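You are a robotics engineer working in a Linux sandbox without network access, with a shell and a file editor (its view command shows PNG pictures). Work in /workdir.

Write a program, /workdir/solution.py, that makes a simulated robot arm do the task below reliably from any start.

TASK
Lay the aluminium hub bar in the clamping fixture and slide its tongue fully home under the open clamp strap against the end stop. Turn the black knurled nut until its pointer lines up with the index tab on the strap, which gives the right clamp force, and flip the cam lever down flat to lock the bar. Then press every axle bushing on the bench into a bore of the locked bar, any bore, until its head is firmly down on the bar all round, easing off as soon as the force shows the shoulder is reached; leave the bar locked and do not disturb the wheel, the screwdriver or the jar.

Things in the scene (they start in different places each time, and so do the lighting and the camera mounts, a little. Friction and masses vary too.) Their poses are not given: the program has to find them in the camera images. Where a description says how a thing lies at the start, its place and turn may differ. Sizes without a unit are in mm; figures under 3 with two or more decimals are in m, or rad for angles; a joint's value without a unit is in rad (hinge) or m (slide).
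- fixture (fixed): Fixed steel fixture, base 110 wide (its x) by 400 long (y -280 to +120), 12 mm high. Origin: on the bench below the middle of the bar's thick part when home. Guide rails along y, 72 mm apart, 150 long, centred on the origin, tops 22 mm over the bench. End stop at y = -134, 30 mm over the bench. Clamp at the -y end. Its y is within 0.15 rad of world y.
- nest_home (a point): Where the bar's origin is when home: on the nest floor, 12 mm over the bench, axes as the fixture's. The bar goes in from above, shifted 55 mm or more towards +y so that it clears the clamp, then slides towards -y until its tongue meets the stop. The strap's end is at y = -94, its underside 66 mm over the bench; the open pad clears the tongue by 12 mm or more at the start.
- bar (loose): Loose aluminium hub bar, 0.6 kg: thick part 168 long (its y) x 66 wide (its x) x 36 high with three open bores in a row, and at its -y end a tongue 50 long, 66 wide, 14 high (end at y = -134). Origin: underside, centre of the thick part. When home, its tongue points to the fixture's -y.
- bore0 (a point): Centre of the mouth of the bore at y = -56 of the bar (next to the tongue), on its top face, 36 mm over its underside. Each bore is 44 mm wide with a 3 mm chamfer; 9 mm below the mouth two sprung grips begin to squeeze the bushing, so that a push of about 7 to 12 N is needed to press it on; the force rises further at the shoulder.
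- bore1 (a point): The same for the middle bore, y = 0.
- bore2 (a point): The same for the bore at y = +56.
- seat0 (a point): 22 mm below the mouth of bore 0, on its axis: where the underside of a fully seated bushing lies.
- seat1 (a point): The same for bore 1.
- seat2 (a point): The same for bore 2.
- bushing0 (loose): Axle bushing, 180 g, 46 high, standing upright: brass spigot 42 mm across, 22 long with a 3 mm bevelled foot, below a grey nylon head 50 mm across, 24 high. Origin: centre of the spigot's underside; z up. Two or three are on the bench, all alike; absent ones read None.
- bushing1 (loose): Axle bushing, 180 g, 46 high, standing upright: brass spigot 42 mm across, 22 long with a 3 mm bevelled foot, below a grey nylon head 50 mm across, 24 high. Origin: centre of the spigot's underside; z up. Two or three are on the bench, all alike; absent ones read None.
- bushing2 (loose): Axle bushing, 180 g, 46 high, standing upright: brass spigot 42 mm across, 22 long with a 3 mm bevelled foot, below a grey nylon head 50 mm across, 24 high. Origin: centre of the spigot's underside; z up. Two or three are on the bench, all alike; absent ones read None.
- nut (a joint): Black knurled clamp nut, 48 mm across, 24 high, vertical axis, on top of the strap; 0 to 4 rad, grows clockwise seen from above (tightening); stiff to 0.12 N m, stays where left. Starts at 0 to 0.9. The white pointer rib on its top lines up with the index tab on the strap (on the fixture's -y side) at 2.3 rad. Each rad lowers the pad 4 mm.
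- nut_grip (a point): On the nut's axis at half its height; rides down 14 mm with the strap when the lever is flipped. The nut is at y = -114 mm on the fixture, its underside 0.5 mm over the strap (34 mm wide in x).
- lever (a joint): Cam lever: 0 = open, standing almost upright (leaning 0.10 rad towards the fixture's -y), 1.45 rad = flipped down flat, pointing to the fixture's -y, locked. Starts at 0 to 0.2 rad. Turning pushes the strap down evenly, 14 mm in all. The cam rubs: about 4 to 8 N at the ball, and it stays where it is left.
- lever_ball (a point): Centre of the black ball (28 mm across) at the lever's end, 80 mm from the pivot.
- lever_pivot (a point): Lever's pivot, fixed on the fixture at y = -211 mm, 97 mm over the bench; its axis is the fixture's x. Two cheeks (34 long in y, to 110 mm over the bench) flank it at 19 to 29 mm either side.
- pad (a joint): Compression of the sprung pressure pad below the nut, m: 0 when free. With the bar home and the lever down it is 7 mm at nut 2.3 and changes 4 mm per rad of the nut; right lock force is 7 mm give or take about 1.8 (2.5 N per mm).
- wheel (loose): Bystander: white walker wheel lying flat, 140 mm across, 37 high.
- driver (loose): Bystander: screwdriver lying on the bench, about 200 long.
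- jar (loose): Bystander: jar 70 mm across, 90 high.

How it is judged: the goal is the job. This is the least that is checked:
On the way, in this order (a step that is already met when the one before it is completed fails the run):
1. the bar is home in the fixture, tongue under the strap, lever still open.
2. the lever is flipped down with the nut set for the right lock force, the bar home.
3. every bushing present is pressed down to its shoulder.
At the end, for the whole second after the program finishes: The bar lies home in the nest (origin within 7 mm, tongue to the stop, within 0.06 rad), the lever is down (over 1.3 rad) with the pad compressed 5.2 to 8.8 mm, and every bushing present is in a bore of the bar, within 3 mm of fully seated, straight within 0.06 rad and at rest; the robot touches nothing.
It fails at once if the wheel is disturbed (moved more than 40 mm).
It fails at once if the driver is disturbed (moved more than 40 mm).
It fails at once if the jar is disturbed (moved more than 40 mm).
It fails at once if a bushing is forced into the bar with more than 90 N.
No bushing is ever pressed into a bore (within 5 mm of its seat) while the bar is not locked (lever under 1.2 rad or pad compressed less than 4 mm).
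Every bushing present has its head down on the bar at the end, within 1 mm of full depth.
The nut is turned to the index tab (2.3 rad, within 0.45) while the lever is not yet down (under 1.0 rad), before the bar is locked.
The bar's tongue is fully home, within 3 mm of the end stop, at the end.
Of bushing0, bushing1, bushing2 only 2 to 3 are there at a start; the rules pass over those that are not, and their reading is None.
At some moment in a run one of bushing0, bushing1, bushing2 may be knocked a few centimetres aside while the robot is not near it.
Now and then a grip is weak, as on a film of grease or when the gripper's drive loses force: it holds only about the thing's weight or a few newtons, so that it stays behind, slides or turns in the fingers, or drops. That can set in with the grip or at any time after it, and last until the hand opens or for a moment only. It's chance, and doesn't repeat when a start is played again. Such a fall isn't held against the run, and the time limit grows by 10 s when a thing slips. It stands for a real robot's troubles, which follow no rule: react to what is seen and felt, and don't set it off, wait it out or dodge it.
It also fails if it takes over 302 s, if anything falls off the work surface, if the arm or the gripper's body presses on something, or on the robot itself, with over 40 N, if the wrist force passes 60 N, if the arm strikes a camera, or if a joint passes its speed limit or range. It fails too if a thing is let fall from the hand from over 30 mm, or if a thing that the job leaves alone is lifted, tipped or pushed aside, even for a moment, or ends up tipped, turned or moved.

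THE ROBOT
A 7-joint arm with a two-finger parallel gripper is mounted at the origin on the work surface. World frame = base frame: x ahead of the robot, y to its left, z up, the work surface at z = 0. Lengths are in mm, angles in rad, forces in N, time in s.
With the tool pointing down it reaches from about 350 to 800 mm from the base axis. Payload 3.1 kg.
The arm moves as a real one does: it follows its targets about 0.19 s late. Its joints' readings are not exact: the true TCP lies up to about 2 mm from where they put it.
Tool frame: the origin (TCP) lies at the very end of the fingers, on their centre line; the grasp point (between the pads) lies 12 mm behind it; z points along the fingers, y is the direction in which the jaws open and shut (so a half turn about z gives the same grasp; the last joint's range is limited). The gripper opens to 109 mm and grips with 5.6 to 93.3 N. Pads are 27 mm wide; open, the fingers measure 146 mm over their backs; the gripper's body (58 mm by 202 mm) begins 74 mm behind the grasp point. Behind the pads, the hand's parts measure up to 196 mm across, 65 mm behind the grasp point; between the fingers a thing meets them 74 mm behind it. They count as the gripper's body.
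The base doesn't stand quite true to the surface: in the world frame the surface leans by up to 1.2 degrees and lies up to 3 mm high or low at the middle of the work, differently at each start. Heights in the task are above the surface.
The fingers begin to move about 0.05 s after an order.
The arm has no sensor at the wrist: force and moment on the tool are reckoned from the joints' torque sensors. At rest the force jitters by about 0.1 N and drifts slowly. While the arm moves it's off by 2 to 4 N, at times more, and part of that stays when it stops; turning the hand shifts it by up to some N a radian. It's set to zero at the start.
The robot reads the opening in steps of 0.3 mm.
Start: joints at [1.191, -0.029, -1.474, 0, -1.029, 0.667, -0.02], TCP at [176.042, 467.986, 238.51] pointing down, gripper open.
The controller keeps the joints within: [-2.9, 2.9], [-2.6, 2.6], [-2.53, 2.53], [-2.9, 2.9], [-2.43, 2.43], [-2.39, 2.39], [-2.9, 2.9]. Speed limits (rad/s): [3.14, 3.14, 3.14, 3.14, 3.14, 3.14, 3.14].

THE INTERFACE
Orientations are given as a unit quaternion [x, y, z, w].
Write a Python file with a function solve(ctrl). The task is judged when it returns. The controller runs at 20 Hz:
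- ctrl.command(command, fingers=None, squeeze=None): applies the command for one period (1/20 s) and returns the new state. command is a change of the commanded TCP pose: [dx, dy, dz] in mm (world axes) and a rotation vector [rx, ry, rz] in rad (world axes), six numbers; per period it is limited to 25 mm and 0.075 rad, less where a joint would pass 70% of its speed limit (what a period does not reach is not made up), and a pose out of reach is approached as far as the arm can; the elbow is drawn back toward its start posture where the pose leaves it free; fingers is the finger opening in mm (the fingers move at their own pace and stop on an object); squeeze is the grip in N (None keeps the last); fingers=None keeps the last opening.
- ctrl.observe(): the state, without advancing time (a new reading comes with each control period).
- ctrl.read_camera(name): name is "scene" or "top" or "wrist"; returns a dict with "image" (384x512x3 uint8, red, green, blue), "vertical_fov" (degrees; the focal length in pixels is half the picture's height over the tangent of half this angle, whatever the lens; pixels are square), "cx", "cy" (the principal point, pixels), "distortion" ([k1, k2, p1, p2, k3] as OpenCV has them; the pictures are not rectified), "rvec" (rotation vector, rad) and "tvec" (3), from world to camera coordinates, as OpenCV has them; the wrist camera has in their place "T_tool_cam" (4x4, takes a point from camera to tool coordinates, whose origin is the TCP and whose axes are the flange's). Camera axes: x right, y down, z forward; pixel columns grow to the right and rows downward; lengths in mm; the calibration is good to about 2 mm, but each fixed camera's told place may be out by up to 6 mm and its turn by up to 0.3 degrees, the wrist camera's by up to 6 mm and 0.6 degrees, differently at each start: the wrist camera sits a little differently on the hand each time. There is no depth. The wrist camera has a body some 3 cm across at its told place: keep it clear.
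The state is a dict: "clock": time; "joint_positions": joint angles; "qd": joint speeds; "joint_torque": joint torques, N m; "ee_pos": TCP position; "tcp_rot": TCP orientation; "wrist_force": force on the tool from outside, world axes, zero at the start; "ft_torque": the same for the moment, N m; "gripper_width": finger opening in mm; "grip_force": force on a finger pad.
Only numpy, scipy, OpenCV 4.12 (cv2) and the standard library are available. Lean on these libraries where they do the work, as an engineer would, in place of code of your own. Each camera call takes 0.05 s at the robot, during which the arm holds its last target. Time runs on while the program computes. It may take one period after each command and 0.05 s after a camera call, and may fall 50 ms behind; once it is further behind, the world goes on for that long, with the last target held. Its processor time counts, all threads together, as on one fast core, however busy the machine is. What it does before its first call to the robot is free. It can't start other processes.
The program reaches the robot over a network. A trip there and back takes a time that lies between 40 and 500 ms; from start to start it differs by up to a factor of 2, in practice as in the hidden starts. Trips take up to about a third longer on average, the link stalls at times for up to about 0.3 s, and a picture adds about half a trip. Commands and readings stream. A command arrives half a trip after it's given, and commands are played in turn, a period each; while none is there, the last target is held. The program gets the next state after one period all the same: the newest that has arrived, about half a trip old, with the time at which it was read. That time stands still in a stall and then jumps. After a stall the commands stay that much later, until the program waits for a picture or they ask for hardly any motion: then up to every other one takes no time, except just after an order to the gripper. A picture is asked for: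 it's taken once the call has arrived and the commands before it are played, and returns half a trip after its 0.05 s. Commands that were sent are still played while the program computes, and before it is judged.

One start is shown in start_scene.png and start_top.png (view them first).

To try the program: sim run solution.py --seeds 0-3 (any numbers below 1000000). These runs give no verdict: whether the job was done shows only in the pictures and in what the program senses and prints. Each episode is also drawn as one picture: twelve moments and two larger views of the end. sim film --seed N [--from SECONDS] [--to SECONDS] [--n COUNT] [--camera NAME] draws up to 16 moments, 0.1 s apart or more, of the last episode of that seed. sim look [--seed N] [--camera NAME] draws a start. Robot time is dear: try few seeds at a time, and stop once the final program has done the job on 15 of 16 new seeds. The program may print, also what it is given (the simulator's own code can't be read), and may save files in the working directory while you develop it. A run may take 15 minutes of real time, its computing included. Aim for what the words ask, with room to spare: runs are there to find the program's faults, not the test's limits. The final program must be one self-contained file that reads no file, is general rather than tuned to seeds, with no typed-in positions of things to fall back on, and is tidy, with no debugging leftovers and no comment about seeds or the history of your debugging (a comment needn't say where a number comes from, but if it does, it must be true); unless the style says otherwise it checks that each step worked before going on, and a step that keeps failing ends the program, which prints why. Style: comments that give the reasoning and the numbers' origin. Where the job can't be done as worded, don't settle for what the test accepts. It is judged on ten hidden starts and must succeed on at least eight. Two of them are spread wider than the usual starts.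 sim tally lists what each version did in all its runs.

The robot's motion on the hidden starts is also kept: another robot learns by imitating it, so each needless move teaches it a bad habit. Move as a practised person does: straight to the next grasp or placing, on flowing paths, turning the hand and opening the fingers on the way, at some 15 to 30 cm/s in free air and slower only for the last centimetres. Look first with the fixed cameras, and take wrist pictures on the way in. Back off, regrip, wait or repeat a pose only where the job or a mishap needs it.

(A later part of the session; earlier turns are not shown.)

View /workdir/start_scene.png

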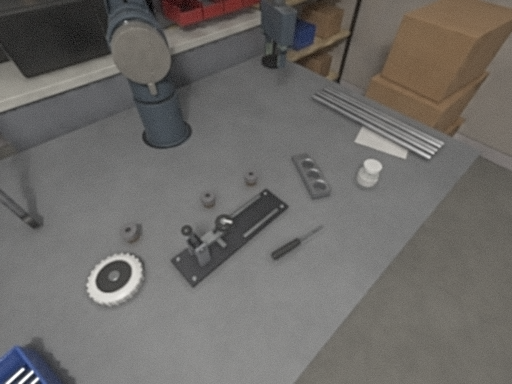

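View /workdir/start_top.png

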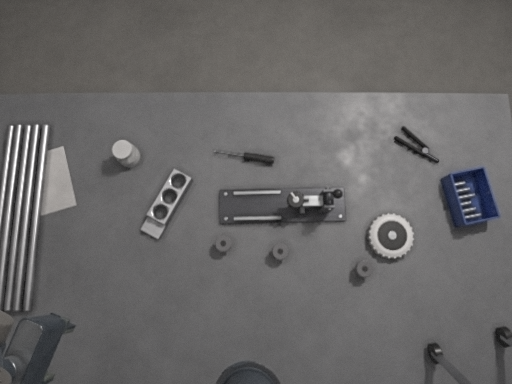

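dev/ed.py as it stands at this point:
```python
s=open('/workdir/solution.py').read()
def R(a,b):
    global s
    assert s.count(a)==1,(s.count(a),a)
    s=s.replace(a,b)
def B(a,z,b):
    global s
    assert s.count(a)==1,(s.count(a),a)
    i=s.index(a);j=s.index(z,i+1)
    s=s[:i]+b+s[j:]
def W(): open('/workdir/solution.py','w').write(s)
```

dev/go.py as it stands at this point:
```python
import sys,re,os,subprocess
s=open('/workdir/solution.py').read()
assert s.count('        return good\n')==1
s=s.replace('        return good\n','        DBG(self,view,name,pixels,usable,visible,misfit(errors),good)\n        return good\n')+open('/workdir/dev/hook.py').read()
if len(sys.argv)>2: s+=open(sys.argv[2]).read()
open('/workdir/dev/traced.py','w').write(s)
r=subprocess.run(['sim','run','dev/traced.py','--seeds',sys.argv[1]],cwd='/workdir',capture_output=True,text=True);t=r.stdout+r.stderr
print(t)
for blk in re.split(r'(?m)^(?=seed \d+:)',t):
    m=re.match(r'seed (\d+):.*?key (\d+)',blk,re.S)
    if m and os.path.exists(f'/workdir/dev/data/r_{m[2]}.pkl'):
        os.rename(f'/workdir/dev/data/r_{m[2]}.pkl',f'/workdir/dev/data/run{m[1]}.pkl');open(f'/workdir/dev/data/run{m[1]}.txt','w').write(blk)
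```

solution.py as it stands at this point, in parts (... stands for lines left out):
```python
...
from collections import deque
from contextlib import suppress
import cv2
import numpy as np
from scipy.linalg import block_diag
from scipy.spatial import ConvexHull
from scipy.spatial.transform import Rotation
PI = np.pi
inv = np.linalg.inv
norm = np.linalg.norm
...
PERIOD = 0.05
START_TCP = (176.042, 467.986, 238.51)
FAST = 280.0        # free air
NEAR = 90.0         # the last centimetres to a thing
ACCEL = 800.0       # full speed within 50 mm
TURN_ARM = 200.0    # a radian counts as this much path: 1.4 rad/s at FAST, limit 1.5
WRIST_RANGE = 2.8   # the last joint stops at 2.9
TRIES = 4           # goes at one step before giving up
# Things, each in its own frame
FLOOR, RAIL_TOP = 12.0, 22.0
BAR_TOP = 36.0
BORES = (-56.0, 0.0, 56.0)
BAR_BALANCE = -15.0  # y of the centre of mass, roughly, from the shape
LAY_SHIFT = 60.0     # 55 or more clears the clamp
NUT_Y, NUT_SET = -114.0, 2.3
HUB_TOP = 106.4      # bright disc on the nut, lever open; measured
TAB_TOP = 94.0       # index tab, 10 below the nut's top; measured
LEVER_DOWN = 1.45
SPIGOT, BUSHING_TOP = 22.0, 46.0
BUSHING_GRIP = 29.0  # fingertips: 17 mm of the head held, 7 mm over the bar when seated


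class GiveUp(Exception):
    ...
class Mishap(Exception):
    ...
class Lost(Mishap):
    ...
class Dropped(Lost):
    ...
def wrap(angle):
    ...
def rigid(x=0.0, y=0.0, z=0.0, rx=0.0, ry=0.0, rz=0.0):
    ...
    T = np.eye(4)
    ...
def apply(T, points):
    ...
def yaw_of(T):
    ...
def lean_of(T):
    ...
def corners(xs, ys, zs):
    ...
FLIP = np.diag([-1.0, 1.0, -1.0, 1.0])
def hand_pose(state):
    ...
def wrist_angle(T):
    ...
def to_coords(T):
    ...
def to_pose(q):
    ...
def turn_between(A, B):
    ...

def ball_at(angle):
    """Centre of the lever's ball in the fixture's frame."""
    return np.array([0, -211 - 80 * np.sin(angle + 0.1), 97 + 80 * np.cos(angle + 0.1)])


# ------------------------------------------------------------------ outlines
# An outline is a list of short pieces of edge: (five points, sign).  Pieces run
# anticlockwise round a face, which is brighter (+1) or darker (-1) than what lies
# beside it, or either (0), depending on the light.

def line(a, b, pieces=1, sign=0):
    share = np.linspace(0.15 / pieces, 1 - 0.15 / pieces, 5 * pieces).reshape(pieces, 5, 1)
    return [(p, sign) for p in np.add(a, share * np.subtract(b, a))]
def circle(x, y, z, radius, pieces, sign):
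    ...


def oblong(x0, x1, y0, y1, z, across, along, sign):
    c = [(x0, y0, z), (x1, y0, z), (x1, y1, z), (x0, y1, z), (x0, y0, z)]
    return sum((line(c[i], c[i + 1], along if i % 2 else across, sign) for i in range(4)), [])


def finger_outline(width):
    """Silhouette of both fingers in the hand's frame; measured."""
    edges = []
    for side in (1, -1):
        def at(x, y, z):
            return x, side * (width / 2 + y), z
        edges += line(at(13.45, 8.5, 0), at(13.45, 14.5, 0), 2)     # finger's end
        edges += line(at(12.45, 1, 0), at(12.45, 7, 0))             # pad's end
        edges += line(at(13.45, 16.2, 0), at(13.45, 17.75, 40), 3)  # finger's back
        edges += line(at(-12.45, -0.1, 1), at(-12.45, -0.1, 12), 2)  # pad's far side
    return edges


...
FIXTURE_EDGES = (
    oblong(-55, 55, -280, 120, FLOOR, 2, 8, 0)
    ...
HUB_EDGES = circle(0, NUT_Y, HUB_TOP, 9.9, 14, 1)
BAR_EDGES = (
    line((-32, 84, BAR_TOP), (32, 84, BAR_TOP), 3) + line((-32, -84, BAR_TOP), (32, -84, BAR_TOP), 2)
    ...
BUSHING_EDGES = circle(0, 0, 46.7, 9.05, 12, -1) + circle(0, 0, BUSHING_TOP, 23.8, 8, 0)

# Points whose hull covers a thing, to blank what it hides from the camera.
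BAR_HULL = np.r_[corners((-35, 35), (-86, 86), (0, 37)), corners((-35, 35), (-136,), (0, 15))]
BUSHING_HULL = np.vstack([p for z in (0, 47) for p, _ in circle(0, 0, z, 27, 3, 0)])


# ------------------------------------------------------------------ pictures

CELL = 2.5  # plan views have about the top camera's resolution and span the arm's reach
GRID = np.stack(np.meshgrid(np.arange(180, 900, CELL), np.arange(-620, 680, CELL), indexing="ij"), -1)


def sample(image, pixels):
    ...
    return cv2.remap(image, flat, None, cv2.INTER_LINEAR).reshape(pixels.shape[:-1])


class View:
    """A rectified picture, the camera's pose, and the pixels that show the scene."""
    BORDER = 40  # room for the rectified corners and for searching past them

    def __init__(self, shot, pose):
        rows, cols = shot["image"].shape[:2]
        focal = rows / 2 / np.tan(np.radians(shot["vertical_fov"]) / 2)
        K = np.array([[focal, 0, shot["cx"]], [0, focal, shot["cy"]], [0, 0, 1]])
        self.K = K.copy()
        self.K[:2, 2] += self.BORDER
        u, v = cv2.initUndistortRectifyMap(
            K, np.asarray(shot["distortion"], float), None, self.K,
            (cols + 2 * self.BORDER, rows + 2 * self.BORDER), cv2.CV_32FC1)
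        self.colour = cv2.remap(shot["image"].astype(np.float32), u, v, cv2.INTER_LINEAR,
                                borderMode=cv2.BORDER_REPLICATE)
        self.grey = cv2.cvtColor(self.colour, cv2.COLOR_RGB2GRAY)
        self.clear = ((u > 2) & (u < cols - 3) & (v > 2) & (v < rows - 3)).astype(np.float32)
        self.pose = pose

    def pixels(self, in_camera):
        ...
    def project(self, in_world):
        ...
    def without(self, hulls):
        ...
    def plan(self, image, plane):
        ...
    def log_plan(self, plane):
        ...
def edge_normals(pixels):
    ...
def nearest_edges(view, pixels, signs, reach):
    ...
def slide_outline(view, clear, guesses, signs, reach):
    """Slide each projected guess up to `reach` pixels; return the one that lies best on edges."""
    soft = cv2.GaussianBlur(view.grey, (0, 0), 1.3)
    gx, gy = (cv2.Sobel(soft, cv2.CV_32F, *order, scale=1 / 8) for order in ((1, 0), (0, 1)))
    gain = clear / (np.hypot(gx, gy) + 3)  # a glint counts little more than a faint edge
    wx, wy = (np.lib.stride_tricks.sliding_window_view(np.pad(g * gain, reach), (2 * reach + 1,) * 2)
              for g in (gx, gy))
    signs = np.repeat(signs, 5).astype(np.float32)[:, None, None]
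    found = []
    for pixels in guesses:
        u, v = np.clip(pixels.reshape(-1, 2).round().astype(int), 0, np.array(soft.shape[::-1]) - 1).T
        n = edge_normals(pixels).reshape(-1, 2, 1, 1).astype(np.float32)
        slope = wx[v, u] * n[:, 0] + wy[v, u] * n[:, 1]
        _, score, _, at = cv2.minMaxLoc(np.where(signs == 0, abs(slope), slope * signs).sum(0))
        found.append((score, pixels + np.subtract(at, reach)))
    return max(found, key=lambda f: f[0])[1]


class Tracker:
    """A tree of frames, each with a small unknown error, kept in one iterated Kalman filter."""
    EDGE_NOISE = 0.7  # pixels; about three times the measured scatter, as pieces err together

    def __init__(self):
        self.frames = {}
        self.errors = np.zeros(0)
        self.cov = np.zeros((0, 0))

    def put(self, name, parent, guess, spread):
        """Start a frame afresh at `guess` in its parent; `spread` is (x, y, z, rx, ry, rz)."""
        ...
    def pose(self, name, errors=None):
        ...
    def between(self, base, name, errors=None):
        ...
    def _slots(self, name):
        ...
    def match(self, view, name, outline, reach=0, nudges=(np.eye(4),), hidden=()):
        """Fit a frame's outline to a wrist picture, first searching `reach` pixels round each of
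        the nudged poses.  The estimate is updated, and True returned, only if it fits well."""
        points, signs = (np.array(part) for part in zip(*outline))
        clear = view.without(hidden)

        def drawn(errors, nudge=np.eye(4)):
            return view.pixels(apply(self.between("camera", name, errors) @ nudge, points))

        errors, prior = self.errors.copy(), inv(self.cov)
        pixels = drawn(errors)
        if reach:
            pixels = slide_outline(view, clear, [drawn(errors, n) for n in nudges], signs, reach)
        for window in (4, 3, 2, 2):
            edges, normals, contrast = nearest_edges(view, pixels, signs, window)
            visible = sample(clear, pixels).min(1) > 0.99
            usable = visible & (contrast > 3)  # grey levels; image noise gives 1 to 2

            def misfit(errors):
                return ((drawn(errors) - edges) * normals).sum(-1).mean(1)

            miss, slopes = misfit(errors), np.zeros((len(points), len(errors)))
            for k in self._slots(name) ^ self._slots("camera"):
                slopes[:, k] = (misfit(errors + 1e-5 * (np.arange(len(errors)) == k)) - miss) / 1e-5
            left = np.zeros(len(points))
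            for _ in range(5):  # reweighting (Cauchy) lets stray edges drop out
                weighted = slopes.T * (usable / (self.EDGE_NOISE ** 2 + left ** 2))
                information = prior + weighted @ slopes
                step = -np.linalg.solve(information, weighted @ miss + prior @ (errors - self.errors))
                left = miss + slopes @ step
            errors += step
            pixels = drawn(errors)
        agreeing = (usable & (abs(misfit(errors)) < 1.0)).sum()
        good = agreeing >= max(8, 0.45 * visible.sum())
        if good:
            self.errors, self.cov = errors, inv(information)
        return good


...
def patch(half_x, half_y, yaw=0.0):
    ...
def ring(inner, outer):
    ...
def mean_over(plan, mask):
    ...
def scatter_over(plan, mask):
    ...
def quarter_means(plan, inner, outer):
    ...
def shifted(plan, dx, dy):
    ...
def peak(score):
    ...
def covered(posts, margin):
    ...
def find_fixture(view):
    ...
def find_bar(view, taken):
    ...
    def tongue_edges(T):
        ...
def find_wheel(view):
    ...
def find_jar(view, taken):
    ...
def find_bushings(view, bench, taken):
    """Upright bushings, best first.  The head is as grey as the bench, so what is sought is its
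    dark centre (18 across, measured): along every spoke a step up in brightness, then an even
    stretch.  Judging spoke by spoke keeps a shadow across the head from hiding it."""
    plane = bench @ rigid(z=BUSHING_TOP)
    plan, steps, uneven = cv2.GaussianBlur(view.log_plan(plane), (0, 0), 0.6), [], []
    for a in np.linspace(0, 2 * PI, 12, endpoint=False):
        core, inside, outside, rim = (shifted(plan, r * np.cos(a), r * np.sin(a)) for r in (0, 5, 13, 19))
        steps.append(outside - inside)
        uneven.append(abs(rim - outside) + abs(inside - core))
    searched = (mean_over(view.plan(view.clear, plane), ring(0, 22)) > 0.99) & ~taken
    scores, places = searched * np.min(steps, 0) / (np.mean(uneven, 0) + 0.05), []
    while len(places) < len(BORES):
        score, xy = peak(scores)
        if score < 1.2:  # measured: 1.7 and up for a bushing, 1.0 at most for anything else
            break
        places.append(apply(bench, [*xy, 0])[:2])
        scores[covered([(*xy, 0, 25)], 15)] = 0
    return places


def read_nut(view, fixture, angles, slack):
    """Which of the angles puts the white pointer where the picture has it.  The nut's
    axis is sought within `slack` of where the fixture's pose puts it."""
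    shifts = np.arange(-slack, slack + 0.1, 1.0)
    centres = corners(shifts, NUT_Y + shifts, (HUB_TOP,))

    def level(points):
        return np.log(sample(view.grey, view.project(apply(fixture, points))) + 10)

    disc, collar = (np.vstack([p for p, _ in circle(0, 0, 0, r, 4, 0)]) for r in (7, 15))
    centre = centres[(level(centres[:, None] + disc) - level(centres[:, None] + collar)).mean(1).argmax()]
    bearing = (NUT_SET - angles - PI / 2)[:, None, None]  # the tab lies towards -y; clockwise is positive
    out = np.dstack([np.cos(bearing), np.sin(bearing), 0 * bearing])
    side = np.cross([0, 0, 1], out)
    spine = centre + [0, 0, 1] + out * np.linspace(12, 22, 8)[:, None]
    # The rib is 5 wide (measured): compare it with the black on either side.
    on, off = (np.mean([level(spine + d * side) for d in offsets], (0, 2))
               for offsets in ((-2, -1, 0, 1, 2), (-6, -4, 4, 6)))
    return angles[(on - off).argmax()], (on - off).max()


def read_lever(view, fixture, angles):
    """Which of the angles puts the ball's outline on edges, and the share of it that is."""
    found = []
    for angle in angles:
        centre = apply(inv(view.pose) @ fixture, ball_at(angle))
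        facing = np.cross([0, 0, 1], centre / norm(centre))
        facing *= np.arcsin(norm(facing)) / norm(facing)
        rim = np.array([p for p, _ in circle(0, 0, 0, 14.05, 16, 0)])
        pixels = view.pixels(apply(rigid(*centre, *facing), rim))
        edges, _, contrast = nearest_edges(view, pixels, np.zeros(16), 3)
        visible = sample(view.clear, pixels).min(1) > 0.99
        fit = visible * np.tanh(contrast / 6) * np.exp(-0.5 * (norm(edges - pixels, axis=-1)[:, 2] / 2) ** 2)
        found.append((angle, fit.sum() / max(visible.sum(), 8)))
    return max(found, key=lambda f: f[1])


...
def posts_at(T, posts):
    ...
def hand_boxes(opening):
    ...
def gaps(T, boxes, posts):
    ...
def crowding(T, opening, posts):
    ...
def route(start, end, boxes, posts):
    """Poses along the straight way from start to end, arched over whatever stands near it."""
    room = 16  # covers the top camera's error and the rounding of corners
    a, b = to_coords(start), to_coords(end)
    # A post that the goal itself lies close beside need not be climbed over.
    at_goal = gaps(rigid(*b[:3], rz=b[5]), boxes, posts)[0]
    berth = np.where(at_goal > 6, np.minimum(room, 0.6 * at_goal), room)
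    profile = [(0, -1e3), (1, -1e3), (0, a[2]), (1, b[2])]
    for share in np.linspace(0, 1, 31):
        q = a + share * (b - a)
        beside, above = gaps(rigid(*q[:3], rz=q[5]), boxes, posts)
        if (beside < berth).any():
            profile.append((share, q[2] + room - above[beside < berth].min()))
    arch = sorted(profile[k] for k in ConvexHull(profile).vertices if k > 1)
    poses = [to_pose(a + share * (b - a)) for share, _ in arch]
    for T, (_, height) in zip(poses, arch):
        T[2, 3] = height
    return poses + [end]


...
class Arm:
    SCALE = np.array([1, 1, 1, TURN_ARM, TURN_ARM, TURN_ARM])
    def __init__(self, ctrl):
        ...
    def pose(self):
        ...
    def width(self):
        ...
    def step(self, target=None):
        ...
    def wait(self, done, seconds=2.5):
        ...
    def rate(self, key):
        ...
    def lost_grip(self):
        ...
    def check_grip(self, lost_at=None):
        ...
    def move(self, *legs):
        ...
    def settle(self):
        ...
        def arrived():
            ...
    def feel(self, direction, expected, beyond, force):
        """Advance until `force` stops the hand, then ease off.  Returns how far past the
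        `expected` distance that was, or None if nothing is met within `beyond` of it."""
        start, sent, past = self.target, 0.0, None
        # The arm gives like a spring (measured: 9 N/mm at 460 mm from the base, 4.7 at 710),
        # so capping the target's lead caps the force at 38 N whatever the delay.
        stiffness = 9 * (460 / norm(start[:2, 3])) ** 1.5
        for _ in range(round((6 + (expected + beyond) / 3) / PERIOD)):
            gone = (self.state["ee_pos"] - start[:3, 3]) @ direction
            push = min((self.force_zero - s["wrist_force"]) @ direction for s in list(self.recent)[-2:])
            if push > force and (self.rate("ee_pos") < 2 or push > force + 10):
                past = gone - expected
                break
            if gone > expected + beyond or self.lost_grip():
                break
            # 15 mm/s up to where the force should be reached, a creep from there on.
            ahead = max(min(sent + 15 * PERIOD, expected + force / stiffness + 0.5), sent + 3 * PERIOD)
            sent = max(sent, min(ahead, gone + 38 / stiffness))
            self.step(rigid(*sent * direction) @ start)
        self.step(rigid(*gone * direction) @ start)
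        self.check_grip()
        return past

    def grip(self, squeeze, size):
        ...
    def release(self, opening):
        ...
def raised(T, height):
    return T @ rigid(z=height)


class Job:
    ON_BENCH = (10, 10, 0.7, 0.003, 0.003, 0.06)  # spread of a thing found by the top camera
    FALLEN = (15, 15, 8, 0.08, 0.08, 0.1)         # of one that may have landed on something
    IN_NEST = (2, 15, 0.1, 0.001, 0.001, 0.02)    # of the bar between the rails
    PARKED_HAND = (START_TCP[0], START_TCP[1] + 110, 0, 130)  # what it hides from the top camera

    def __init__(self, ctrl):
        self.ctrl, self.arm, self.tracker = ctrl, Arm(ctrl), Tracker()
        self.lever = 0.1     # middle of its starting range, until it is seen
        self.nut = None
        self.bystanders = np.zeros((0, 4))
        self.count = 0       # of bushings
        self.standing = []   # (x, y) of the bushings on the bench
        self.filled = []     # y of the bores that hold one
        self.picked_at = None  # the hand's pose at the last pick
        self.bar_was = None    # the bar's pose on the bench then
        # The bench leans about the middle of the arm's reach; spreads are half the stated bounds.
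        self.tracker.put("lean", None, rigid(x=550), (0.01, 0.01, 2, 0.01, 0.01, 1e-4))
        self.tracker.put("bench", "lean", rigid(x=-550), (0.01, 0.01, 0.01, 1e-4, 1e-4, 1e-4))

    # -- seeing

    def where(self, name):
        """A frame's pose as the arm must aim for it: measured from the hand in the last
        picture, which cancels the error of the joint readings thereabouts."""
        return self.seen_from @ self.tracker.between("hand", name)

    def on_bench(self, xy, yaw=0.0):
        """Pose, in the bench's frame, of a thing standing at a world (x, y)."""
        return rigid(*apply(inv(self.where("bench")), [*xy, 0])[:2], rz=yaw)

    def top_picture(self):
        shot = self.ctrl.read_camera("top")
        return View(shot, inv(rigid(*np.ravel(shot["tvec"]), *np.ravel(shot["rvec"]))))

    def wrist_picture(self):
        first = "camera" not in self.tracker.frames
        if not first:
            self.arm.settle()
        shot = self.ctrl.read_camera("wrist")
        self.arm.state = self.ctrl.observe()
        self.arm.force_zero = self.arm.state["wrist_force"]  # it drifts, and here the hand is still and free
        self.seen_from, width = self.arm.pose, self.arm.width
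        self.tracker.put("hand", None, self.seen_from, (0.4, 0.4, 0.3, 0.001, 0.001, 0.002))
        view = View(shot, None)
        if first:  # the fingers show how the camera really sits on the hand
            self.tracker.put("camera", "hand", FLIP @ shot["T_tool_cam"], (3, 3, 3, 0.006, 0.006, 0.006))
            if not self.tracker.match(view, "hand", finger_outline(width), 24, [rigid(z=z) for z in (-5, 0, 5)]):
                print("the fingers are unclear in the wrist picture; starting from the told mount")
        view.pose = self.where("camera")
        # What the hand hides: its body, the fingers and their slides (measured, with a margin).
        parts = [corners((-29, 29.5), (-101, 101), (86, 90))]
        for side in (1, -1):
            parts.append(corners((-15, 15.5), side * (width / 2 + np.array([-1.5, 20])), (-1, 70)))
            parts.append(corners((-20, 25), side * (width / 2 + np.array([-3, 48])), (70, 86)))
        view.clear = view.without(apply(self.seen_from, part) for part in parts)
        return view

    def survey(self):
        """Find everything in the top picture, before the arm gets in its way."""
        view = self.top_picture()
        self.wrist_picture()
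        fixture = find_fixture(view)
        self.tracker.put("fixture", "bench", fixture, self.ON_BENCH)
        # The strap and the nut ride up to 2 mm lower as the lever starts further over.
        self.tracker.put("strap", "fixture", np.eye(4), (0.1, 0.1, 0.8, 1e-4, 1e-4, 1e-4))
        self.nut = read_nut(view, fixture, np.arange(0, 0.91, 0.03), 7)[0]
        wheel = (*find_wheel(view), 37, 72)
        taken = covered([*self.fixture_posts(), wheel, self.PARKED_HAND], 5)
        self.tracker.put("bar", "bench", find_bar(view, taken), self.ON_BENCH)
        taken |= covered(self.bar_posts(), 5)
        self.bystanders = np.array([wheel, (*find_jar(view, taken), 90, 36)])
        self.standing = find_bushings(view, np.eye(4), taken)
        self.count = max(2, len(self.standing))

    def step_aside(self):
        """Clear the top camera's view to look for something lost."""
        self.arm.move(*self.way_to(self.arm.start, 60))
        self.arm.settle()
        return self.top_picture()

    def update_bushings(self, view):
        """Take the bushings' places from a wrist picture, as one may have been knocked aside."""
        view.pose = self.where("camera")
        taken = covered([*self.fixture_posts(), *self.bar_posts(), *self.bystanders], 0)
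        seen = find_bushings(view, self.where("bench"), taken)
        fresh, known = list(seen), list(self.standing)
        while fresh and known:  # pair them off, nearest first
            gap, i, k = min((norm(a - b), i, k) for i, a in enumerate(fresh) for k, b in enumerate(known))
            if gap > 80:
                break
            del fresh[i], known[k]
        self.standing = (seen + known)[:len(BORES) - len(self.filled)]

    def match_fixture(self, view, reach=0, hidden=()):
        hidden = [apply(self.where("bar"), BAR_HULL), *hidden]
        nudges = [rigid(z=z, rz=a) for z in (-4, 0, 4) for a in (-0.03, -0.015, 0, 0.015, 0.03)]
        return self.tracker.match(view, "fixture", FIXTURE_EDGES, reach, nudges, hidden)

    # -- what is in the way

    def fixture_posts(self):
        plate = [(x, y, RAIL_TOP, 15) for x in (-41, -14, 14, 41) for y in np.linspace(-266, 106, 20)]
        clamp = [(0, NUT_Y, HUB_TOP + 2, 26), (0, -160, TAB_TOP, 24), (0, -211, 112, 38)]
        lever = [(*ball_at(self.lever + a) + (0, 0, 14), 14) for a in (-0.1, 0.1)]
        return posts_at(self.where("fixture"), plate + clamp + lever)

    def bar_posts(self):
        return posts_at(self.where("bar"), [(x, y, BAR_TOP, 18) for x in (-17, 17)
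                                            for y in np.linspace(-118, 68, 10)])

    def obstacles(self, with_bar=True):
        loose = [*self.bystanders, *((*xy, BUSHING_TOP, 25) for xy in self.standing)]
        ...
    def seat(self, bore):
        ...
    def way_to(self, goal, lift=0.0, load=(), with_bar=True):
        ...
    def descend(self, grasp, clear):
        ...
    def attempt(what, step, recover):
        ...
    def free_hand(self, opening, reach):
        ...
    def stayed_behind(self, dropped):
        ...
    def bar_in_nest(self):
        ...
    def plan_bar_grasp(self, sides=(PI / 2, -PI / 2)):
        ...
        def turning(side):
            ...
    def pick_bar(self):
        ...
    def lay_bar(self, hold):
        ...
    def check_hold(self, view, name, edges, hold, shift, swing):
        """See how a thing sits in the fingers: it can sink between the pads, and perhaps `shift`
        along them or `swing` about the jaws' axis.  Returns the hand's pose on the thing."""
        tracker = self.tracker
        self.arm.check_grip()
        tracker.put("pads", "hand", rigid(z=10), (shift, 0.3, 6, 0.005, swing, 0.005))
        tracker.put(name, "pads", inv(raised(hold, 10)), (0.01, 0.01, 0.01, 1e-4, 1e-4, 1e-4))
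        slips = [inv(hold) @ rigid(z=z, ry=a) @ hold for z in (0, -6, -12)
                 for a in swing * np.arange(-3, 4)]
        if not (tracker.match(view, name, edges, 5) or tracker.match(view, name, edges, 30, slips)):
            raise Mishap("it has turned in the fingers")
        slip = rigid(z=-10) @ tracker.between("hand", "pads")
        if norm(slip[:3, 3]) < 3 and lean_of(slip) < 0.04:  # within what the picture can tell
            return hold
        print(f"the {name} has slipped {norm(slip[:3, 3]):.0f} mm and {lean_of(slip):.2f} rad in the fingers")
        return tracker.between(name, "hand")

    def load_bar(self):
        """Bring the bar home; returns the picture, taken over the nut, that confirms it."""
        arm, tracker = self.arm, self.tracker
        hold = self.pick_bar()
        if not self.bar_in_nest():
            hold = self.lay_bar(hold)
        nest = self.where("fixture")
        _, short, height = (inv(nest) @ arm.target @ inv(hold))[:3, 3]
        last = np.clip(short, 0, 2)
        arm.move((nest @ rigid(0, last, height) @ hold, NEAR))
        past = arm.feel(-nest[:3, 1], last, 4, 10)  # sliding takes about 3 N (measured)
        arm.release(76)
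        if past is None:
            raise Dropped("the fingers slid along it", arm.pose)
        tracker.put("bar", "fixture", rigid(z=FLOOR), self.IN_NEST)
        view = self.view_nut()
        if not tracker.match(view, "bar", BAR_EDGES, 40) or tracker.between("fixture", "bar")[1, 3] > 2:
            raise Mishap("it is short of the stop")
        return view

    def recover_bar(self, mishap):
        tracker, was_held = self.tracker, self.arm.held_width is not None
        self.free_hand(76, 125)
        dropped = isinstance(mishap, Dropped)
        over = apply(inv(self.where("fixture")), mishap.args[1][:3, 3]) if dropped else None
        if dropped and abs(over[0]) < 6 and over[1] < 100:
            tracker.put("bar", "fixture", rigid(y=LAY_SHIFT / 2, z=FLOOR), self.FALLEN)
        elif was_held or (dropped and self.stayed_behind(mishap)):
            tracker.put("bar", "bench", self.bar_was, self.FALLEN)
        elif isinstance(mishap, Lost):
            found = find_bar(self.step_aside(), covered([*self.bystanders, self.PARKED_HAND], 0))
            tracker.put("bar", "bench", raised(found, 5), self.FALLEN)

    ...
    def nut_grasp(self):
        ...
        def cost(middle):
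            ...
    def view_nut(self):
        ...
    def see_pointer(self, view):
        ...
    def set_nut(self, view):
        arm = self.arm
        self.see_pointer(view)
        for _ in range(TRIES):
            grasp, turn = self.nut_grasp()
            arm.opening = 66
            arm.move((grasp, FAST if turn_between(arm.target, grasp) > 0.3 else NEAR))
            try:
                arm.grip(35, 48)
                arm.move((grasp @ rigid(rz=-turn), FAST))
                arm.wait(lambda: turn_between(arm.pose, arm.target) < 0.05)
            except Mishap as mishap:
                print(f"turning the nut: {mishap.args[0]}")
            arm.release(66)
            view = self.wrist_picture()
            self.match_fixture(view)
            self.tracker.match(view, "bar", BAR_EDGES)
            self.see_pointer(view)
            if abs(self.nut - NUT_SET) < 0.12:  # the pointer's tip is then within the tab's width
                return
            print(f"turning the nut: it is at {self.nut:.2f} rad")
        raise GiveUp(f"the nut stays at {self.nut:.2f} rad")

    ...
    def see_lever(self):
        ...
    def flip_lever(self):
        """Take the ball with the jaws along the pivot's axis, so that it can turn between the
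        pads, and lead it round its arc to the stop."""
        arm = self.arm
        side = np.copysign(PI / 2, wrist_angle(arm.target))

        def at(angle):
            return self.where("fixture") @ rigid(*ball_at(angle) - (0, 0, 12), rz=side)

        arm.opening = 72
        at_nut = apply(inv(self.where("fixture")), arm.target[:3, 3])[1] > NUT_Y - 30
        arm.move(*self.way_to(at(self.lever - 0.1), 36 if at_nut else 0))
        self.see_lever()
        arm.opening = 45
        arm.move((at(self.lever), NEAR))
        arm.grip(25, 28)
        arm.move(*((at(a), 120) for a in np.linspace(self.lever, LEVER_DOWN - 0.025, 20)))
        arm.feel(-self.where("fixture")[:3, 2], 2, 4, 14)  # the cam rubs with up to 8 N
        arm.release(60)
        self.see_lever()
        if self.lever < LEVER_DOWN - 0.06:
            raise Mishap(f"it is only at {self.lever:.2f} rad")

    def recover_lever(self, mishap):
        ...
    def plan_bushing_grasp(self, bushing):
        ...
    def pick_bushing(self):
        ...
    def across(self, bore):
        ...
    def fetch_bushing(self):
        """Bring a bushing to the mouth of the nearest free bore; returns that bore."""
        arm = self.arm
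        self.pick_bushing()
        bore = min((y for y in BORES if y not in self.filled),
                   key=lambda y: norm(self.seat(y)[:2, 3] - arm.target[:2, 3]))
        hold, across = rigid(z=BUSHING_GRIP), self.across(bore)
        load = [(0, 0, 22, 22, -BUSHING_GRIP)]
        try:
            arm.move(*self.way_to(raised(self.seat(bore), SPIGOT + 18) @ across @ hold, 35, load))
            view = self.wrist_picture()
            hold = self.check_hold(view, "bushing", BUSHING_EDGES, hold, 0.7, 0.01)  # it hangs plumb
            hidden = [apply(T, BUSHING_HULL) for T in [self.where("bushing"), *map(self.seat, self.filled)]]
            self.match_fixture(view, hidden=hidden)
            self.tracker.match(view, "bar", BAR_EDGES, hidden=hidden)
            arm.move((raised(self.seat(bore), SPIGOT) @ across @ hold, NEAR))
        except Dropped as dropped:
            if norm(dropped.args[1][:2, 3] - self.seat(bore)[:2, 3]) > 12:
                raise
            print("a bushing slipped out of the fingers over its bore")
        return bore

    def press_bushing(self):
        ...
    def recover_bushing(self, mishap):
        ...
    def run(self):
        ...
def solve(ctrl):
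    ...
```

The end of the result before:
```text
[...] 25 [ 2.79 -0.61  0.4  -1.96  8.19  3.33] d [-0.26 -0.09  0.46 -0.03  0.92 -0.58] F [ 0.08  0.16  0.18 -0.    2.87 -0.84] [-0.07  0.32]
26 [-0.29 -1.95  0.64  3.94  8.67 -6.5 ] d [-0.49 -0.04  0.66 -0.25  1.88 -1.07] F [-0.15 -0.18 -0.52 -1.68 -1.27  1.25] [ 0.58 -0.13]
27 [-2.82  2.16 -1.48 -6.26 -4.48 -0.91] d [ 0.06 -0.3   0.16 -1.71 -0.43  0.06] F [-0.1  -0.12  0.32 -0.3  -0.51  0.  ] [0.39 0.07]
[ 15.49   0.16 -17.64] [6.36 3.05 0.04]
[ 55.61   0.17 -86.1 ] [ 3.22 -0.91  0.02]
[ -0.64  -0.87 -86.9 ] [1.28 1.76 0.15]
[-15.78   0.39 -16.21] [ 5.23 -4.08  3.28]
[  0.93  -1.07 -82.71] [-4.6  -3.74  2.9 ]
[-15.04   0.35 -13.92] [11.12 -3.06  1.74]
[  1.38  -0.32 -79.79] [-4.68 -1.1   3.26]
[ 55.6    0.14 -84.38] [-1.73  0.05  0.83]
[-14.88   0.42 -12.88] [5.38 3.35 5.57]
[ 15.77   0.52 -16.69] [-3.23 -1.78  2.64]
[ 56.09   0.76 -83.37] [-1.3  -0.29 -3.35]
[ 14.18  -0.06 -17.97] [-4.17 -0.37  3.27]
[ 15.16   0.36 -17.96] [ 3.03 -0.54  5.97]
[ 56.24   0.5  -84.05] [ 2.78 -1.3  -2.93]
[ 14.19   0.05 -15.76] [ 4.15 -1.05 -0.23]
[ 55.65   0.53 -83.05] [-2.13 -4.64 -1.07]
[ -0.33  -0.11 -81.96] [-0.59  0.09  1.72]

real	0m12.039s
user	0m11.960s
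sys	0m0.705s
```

```bash
cd /workdir/dev; python3 - <<'E'
from ed import *
B('# An outline is a list','def finger_outline','''# An outline is a list of short pieces of edge: (five points, sign, noise).  Pieces run
# anticlockwise round a face, which is brighter (+1) or darker (-1) than what lies
# beside it, or either (0), depending on the light.  The noise, in pixels, is about
# twice the measured scatter, because neighbouring pieces err together.
CRISP, FAIR, RAGGED = 0.5, 1.0, 1.8


def line(a, b, pieces=1, sign=0, noise=FAIR):
    share = np.linspace(0.15 / pieces, 1 - 0.15 / pieces, 5 * pieces).reshape(pieces, 5, 1)
    return [(p, sign, noise) for p in np.add(a, share * np.subtract(b, a))]


def rim(x, y, z, radius, count):
    a = np.linspace(0, 2 * PI, count, endpoint=False)
    return np.stack([x + radius * np.cos(a), y + radius * np.sin(a), np.full_like(a, z)], -1)


def circle(x, y, z, radius, pieces, sign, noise):
    return [(p, sign, noise) for p in rim(x, y, z, radius, 5 * pieces).reshape(pieces, 5, 3)]


def oblong(x0, x1, y0, y1, z, across, along, sign, noise):
    c = [(x0, y0, z), (x1, y0, z), (x1, y1, z), (x0, y1, z), (x0, y0, z)]
    return sum((line(c[i], c[i + 1], along if i % 2 else across, sign, noise) for i in range(4)), [])


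''')
B('        edges += line(at(13.45, 8.5','# ------------------------------------------------------------------ pictures','''        edges += line(at(13.5, 8.5, 0), at(13.5, 14.5, 0), 2, 0, CRISP)     # finger's end
        edges += line(at(12.5, 1, 0), at(12.5, 7, 0))                       # pad's end
        edges += line(at(13.5, 16.1, 0), at(13.5, 17.5, 40), 3, 0, CRISP)   # finger's back
        edges += line(at(-12.5, -0.1, 1), at(-12.5, -0.1, 12), 2, 0, CRISP)  # pad's far side
    return edges


# Measured: the edges as the camera sees them, the four screw heads, the nut's disc, the bar's
# slight waist, where a bore's chamfer turns dark, the bushing's dark centre and flat top.
FIXTURE_EDGES = (
    oblong(-54.7, 54.7, -279.7, 119.7, FLOOR, 2, 8, 0, RAGGED)
    + sum((oblong(x - 4.75, x + 4.75, -74.55, 74.55, RAIL_TOP, 1, 5, 1, CRISP) for x in (-41.1, 41.1)), [])
    + sum((circle(x, y, 16.7, 5.95, 6, 1, CRISP) for x in (-40, 40) for y in (99.9, -262)), []))
HUB_EDGES = circle(0, NUT_Y, HUB_TOP, 9.9, 14, 1, CRISP)
BAR_EDGES = (
    line((-32, 84.1, BAR_TOP), (32, 84.1, BAR_TOP), 3, 0, CRISP)
    + line((-32, -84.1, BAR_TOP), (32, -84.1, BAR_TOP), 4) + line((-32, -133.7, 14), (32, -133.7, 14), 6)
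    + sum((line((s * 32.7, -134, 14), (s * 32.7, -95, 14), 3)
           + line((s * 32.5, -84, BAR_TOP), (s * 31.6, -30, BAR_TOP), 3)
           + line((s * 31.6, -30, BAR_TOP), (s * 31.6, 30, BAR_TOP), 3)
           + line((s * 31.6, 30, BAR_TOP), (s * 32.5, 84, BAR_TOP), 3) for s in (1, -1)), [])
    + sum((circle(0, y, 35.5, 23.9, 10, -1, RAGGED) for y in BORES), []))
BUSHING_EDGES = circle(0, 0, 47, 9.03, 12, -1, CRISP) + circle(0, 0, BUSHING_TOP, 24.2, 8, 0, RAGGED)

# Points whose hull covers a thing, to blank what it hides from the camera.
BAR_HULL = np.r_[corners((-35, 35), (-86, 86), (0, 37)), corners((-35, 35), (-136,), (0, 15))]
BUSHING_HULL = np.r_[rim(0, 0, 0, 24, 16), rim(0, 0, SPIGOT, 27, 16), rim(0, 0, 47, 27, 16)]
CLAMP_HULLS = (np.r_[rim(0, NUT_Y, 64, 26, 16), rim(0, NUT_Y, 106, 27, 16)],  # nut
               corners((-18, 18), (-200, -93), (65, 81)))                     # strap


''')
R('HUB_TOP = 106.4 ','HUB_TOP = 106.5 ')
R('(np.vstack([p for p, _ in circle(0, 0, 0, r, 4, 0)]) for r','(rim(0, 0, 0, r, 20) for r')
R('''        rim = np.array([p for p, _ in circle(0, 0, 0, 14.05, 16, 0)])
        pixels = view.pixels(apply(rigid(*centre, *facing), rim))''','''        pixels = view.pixels(apply(rigid(*centre, *facing), rim(0, 0, 0, 14.05, 80))).reshape(16, 5, 2)''')
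R('core, inside, outside, rim = (','core, inside, outside, brim = (')
R('abs(rim - outside)','abs(brim - outside)')
B('    EDGE_NOISE = 0.7','\n    def __init__','')
R('points, signs = (np.array','points, signs, noise = (np.array')
R('(self.EDGE_NOISE ** 2 + left ** 2)','(noise ** 2 + left ** 2)')
R('''        agreeing = (usable & (abs(misfit(errors)) < 1.0)).sum()
        good = agreeing >= max(8, 0.45 * visible.sum())
''','''        agreeing = (usable & (abs(misfit(errors)) < 1.0)).sum()
        surprise = (errors - self.errors) @ prior @ (errors - self.errors)  # 36 is six sigma
        good = agreeing >= max(7, 0.45 * visible.sum()) and surprise < 36
''')
B('    room = 16  #','    arch = sorted','''    room = 16  # covers the top camera's error and the rounding of corners
    a, b = to_coords(start), to_coords(end)
    shares = np.linspace(0, 1, 31)
    way = a + shares[:, None] * (b - a)
    beside, above = np.swapaxes([gaps(rigid(*q[:3], rz=q[5]), boxes, posts) for q in way], 0, 1)
    # Less room will do for a post that the goal itself lies close beside, or either end close above.
    near = beside < np.where(beside[-1] > 6, np.minimum(room, 0.6 * beside[-1]), room)
    headroom = np.where(near & (above > 6), np.minimum(room, above), room)[[0, -1]].min(0)
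    heights = way[:, 2] + np.where(near, headroom - above, -500).max((1, 2))
    profile = [(0, -1e3), (1, -1e3), (0, a[2]), (1, b[2]), *zip(shares, heights)]
''')
R('expected + force / stiffness + 0.5)','expected + 0.7 * force / stiffness)')
R('up to where the force should be reached','up to where the force should be building')
R('''        self.step(rigid(*gone * direction) @ start)
''','''        # With the target back at the hand, some 40% of the force remains (measured): go a little further.
        self.step(rigid(*(gone - 0.25 * max(push, 0) / stiffness) * direction) @ start)
''')
R('''        hidden = [apply(self.where("bar"), BAR_HULL), *hidden]
''','''        hidden = [apply(self.where("bar"), BAR_HULL), *self.clamp_hulls(), *hidden]
''')
R('''    # -- what is in the way
''','''    def match_bar_in_nest(self, view, hidden=()):
        return self.tracker.match(view, "bar", BAR_EDGES, hidden=[*self.clamp_hulls(), *hidden])

    def clamp_hulls(self):
        return [apply(self.where("strap"), hull) for hull in CLAMP_HULLS]

    # -- what is in the way
''')
B('        clamp = [(0, NUT_Y, HUB_TOP + 2','    def bar_posts','''        cheeks = [(x, -211, 111, 20) for x in (-17, 17)]
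        ball = [(*ball_at(self.lever + a) + (0, 0, 14), 14) for a in (-0.1, 0.1)]
        strap = [(0, NUT_Y, HUB_TOP + 2, 26), (0, -165, TAB_TOP, 26)]
        return np.r_[posts_at(self.where("fixture"), plate + cheeks + ball), posts_at(self.where("strap"), strap)]

''')
R('    IN_NEST = (2, 15, 0.1, 0.001, 0.001, 0.02)    # of the bar between the rails\n','')
R('norm(slip[:3, 3]) < 3 and lean_of(slip) < 0.04:','norm(slip[:3, 3]) < 1.5 + 0.7 * shift and lean_of(slip) < 0.055:')
R('last, 4, 10)','last, 4, 11)')
B('        tracker.put("bar", "fixture", rigid(z=FLOOR), self.IN_NEST)','    def recover_bar','''        tracker.put("bar", "fixture", rigid(y=max(-past, 0), z=FLOOR), (1, 2, 0.1, 0.001, 0.001, 0.008))
        if past < -3.5:
            raise Mishap(f"it stuck {-past:.0f} mm short of the stop")
        view = self.view_nut()
        if self.match_bar_in_nest(view) and tracker.between("fixture", "bar")[1, 3] > 2.2:
            raise Mishap("it is short of the stop")
        # From here on the stop tells its place along the rails better than a picture does.
        tracker.put("bar", "fixture", rigid(z=FLOOR), (1, 0.3, 0.1, 0.001, 0.001, 0.008))
        self.match_bar_in_nest(view)
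        return view

''')
R('''            self.tracker.match(view, "bar", BAR_EDGES)
''','''            self.match_bar_in_nest(view)
''')
R('''        arm.feel(-self.where("fixture")[:3, 2], 2, 4, 14)''','''        past = arm.feel(-self.where("fixture")[:3, 2], 3, 4, 14)''')
R('''        if self.lever < LEVER_DOWN - 0.06:
            raise Mishap(f"it is only at {self.lever:.2f} rad")
''','''        if self.lever < LEVER_DOWN - (0.05 if past is None else 0.1):  # the picture is good to 0.04
            raise Mishap(f"it is only at {self.lever:.2f} rad")
        self.tracker.put("strap", "fixture", rigid(z=-14), (0.1, 0.1, 0.3, 1e-4, 1e-4, 1e-4))
''')
R('''            self.tracker.match(view, "bar", BAR_EDGES, hidden=hidden)
''','''            self.tracker.match(view, "strap", HUB_EDGES, hidden=hidden)
            self.match_bar_in_nest(view, hidden)
''')
W()
E
cat > inj_drop.py <<'E'

_cmd=Rec.command
def command(s,cmd,**k):
    a=s.job.arm; s.n=getattr(s,'n',0); s.done=getattr(s,'done',0)
    if not s.done and a.held_width and abs(a.held_width-49)<1.2 and s.job.lever>1 and norm(a.target[:2,3]-s.job.picked_at[:2,3])>40: s.n=3; s.done=1
    if s.n: s.n-=1; k['fingers']=53
    return _cmd(s,cmd,**k)
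Rec.command=command
_rb=Job.recover_bushing
def rb(s,m):
    if isinstance(m,Dropped):
        s.arm.opening=90; T=m.args[1].copy();T[2,3]=170; s.arm.move((T,FAST)); s.wrist_picture()
    _rb(s,m)
Job.recover_bushing=rb
E
cd ..; time python3 dev/go.py 3 ; python3 dev/go.py 5-8 dev/inj_drop.py | grep -v "match .* ok"
```

```text
seed 3: ran (29.9 s, 2.13 s of it while the program computed)
  peaks (forces smoothed over 0.04 s; joint_speed as a share of its limit): {'wrist_N': 33.56, 'joint_speed': 0.33}
  printed:
      0.4 #1 match hand ok 15/16/16 [0. 0. 0.] [0. 0. 0.]
      0.5 read_nut [0.6 0.6]
      3.4 #2 match bar ok 58/66/67 [ 4.76 -3.11 -0.15] [ -0.36  -0.26 -12.41]
      5.1 grip (65.7, 59.9)
      8.8 #3 match bar ok 18/27/27 [ 0. -0.  0.] [ 0.  0. -0.]
      8.8 check_hold [ 1.19  0.05  4.56 -1.24 37.59 -2.87]
      8.9 #3 match fixture ok 22/25/31 [-5.11 -8.15 -0.05] [  0.31  -0.04 -18.5 ]
      11.7 feel (1.08, 'dur 1.8', 'dF', array([-3.79, -0.78, 14.28]))
      12.8 feel (-13.7, 'dur 0.3', 'dF', array([-0.56, 27.94,  0.91]))
    loading the bar: it stuck 14 mm short of the stop
      15.4 #4 match bar ok 49/61/64 [-0.32  0.5   0.01] [-0.   -0.01  2.54]
      17.0 grip (65.7, 60.0)
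      17.5 feel (-14.01, 'dur 0.2', 'dF', array([-1.32, 18.93,  6.52]))
    loading the bar: it stuck 14 mm short of the stop
      20.7 #5 match bar ok 51/61/64 [0.63 0.37 0.01] [ 0.04  0.02 -1.15]
      22.3 grip (65.7, 59.9)
      22.9 feel (-14.11, 'dur 0.2', 'dF', array([ 0.6 , 26.8 ,  5.22]))
    loading the bar: it stuck 14 mm short of the stop
      25.5 #6 match bar ok 50/62/64 [0.96 0.37 0.  ] [0.07 0.03 0.57]
      27.2 grip (65.7, 60.0)
      27.7 feel (-14.24, 'dur 0.3', 'dF', array([ 1.68, 27.51,  3.92]))
    giving up: loading the bar failed 4 times; last: it stuck 14 mm short of the stop
      mount [0.42 2.2  2.42 1.94 0.71 3.72] lean [-1.17 -3.15  2.4 ]
    key 46950
seed 3 drawn, picture: /workdir/pics/film_44_3.png
1 run

seed 5: ran (69.08 s, 1.35 s of it while the program computed)
  peaks (forces smoothed over 0.04 s; joint_speed as a share of its limit): {'wrist_N': 25.28, 'joint_speed': 0.46}
  printed:
      0.7 read_nut [0.36 0.62]
      5.2 grip (65.7, 60.0)
    the bar has slipped 6 mm and 0.05 rad in the fingers
      7.9 check_hold [ 0.72 -0.14  5.93  0.64 45.78  0.73]
      10.5 feel (-3.84, 'dur 1.5', 'dF', array([-2.74, -2.8 , 20.14]))
      12.5 feel (-0.9, 'dur 1.2', 'dF', array([-1.07,  9.92, -3.21]))
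      14.9 read_nut [0.27 1.  ]
      16.2 grip (47.1, 35.0)
      19.0 read_nut [2.3  1.15]
      21.1 read_lever [0.16 0.97]
      22.0 grip (26.9, 27.7)
      24.4 feel (0.63, 'dur 1.4', 'dF', array([-2.01,  1.18,  7.59]))
      25.6 #7 match fixture BAD 3/3/3 [-0.77  0.21 -0.11] [ 1.26 -0.11 -6.49]
      25.6 read_lever [1.39 0.91]
      29.4 grip (49.2, 50.0)
    fitting a bushing: it slipped out of the fingers
      41.4 grip (49.2, 50.2)
      43.8 #12 match bushing BAD 5/8/8 [0. 0. 0.] [0. 0. 0.]
      43.8 #12 match bushing BAD 5/8/8 [0. 0. 0.] [0. 0. 0.]
    fitting a bushing: it has turned in the fingers
      49.6 feel (-0.42, 'dur 4.3', 'dF', array([-6.42, -2.41, 23.13]))
      53.4 grip (49.2, 50.2)
      55.9 #14 match bushing BAD 5/8/8 [0. 0. 0.] [0. 0. 0.]
      55.9 #14 match bushing BAD 5/8/8 [0. 0. 0.] [0. 0. 0.]
    fitting a bushing: it has turned in the fingers
      61.7 feel (-0.42, 'dur 4.3', 'dF', array([-6.7 , -1.63, 23.52]))
      65.3 grip (49.2, 50.2)
      67.6 #16 match bushing BAD 5/8/8 [0. 0. 0.] [0. 0. 0.]
      67.7 #16 match bushing BAD 5/8/8 [0. 0. 0.] [0. 0. 0.]
    giving up: fitting a bushing failed 4 times; last: it has turned in the fingers
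      mount [-1.59  7.29 -1.52  1.26  1.28 -4.1 ] lean [-1.34 15.48  2.35]
    key 492183
seed 6: ran (71.61 s, 1.39 s of it while the program computed)
  peaks (forces smoothed over 0.04 s; joint_speed as a share of its limit): {'wrist_N': 21.26, 'joint_speed': 0.45}
  printed:
      0.5 read_nut [0.51 0.56]
      5.2 grip (65.7, 60.0)
      8.2 check_hold [ 0.42 -0.2   2.65  0.2  39.95 -0.23]
      11.1 feel (0.72, 'dur 1.8', 'dF', array([-4.5 ,  0.33, 15.73]))
      12.8 feel (-1.5, 'dur 0.9', 'dF', array([ 1.33, 10.35, -0.44]))
      15.3 #4 match bar BAD 5/11/11 [0. 0. 0.] [0. 0. 0.]
      15.3 read_nut [0.47 1.16]
      16.5 grip (47.3, 35.0)
      18.9 #5 match bar BAD 4/5/5 [0. 0. 0.] [0. 0. 0.]
      19.0 read_nut [2.3  1.24]
      21.2 read_lever [0.2  0.86]
      22.1 grip (26.9, 25.0)
      24.5 feel (0.35, 'dur 1.4', 'dF', array([-0.91, -0.44,  7.74]))
      25.4 #7 match fixture BAD 2/3/3 [-0.97  3.38  0.2 ] [-0.21  1.13 -9.33]
      25.4 read_lever [1.41 0.82]
      29.3 grip (49.2, 50.0)
    fitting a bushing: it slipped out of the fingers
      41.9 grip (49.2, 50.2)
      44.3 check_hold [ 0.03  0.08 -0.62 -0.02  0.94  0.  ]
      44.3 #12 match strap BAD 0/0/0 [0. 0. 0.] [0. 0. 0.]
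      44.3 #12 match bar BAD 5/8/8 [0. 0. 0.] [0. 0. 0.]
      47.0 feel (-0.37, 'dur 2.3', 'dF', array([-4.98, -0.11, 18.52]))
      51.5 grip (49.2, 50.0)
      53.8 check_hold [-0.13  0.06 -0.67 -0.04 -0.74 -0.  ]
      53.8 #15 match strap BAD 0/0/0 [0. 0. 0.] [0. 0. 0.]
      56.6 feel (-0.13, 'dur 2.4', 'dF', array([-3.64,  0.89, 21.46]))
      61.6 grip (49.5, 28.6)
      64.4 check_hold [-0.12  0.02  0.18  0.05 -0.07  0.  ]
      64.4 #18 match strap BAD 0/0/0 [0. 0. 0.] [0. 0. 0.]
      67.8 feel (1.45, 'dur 3.0', 'dF', array([-1.1 ,  1.41, 21.36]))
    done: the bar is locked and 3 bushings are seated
      mount [-2.19  1.24  4.6   2.28  3.86  2.99] lean [ 1.46  6.68 12.16]
    key 275258
seed 7: ran (74.84 s, 1.49 s of it while the program computed)
  peaks (forces smoothed over 0.04 s; joint_speed as a share of its limit): {'wrist_N': 23.74, 'joint_speed': 0.47}
  printed:
      0.7 read_nut [0.18 0.52]
      5.9 grip (65.7, 60.0)
    the bar has slipped 6 mm and 0.07 rad in the fingers
      8.9 check_hold [-0.15 -0.26  5.74 -0.48 68.15  0.03]
      11.3 feel (-4.31, 'dur 1.3', 'dF', array([-4.51, -2.22, 25.28]))
      14.0 feel (-0.27, 'dur 1.9', 'dF', array([ 0.8 , 12.44, -5.32]))
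      16.6 read_nut [0.21 0.89]
      17.9 grip (47.3, 35.0)
      20.7 read_nut [2.28 1.27]
      22.9 read_lever [0.08 0.92]
      23.7 grip (26.9, 25.0)
      26.5 feel (0.83, 'dur 1.7', 'dF', array([-3.13,  0.78,  7.96]))
      27.6 read_lever [1.44 0.83]
      31.6 grip (49.5, 25.8)
    fitting a bushing: it slipped out of the fingers
      42.6 grip (49.5, 27.2)
      45.2 check_hold [-0.17  0.18 -1.08 -0.45 -0.2  -0.  ]
      45.2 #12 match strap BAD 0/0/0 [0. 0. 0.] [0. 0. 0.]
      45.3 #12 match bar BAD 6/8/8 [-0.07  0.14  0.02] [ 0.1   0.07 -4.11]
      48.0 feel (-0.45, 'dur 2.4', 'dF', array([-7.28, -0.57, 21.65]))
      53.4 grip (49.2, 50.0)
      56.1 check_hold [-0.43  0.16 -0.98 -0.4  -1.61 -0.  ]
      56.2 #15 match strap BAD 0/0/0 [0. 0. 0.] [0. 0. 0.]
      59.4 feel (0.1, 'dur 2.8', 'dF', array([-4.37, -0.81, 21.36]))
      65.0 grip (49.2, 50.0)
    the bushing has slipped 5 mm and 0.00 rad in the fingers
      68.2 check_hold [ 0.39  0.2  -4.95 -0.6   3.23  0.  ]
      68.2 #18 match strap BAD 0/0/0 [0. 0. 0.] [0. 0. 0.]
      71.1 feel (0.02, 'dur 2.5', 'dF', array([-4.84, -0.51, 21.41]))
    done: the bar is locked and 3 bushings are seated
      mount [ 1.95  2.09  1.31  3.24 -0.58  4.27] lean [-0.22 17.36 -8.06]
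    key 585241
seed 8: ran (77.17 s, 1.56 s of it while the program computed)
  peaks (forces smoothed over 0.04 s; joint_speed as a share of its limit): {'wrist_N': 23.72, 'joint_speed': 0.46}
  printed:
      0.5 read_nut [0.36 0.58]
      5.1 grip (65.7, 60.0)
      8.6 check_hold [ 0.63 -0.    1.92  1.77 33.43  2.13]
      11.4 feel (0.06, 'dur 1.6', 'dF', array([-3.52, -0.3 , 16.76]))
      13.1 feel (-1.23, 'dur 0.9', 'dF', array([-1.1 ,  9.66, -2.12]))
      15.4 read_nut [0.3  1.13]
      16.5 grip (47.3, 35.0)
      19.1 #5 match bar BAD 6/8/8 [-1.21  0.01  0.  ] [-0.   -0.05  0.44]
      19.2 read_nut [2.31 1.12]
      21.3 read_lever [0.09 0.91]
      22.0 grip (26.9, 25.0)
      24.5 feel (0.7, 'dur 1.5', 'dF', array([-1.33, -0.74,  7.42]))
      25.5 #7 match fixture BAD 3/3/3 [-4.05  2.66 -0.44] [-1.95  0.63 -4.05]
      25.5 read_lever [1.42 0.8 ]
      28.2 #8 match bushing BAD 0/0/20 [0. 0. 0.] [0. 0. 0.]
    fitting a bushing: it is not where it was expected
      36.4 grip (49.2, 50.0)
    fitting a bushing: it slipped out of the fingers
      46.5 grip (49.2, 50.2)
      48.8 check_hold [-0.24  0.15 -0.22 -0.5  -0.2  -0.  ]
      48.8 #14 match strap BAD 0/0/0 [0. 0. 0.] [0. 0. 0.]
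      51.7 feel (-0.67, 'dur 2.5', 'dF', array([-3.89, -0.02, 21.05]))
      56.9 grip (49.5, 27.6)
      59.3 check_hold [-0.24  0.14 -0.26 -0.5  -0.28 -0.  ]
      59.3 #17 match strap BAD 0/0/0 [0. 0. 0.] [0. 0. 0.]
      62.4 feel (-0.11, 'dur 2.6', 'dF', array([-3.8 , -0.87, 20.77]))
      67.7 grip (49.2, 50.0)
      70.7 check_hold [ 0.23  0.14 -0.05 -0.49  2.88  0.  ]
      70.7 #20 match strap BAD 0/0/0 [0. 0. 0.] [0. 0. 0.]
      73.5 feel (-0.16, 'dur 2.5', 'dF', array([-5.1 , -0.46, 20.99]))
    done: the bar is locked and 3 bushings are seated
      mount [ 2.09  0.97  0.8   2.17 -1.48 -7.94] lean [-1.3  -0.55  8.08]
    key 416366
seed 5 drawn, picture: /workdir/pics/film_48_5.png
seed 6 drawn, picture: /workdir/pics/film_48_6.png
seed 7 drawn, picture: /workdir/pics/film_48_7.png
seed 8 drawn, picture: /workdir/pics/film_48_8.png
4 run


real	0m33.205s
user	0m0.072s
sys	0m0.014s
```

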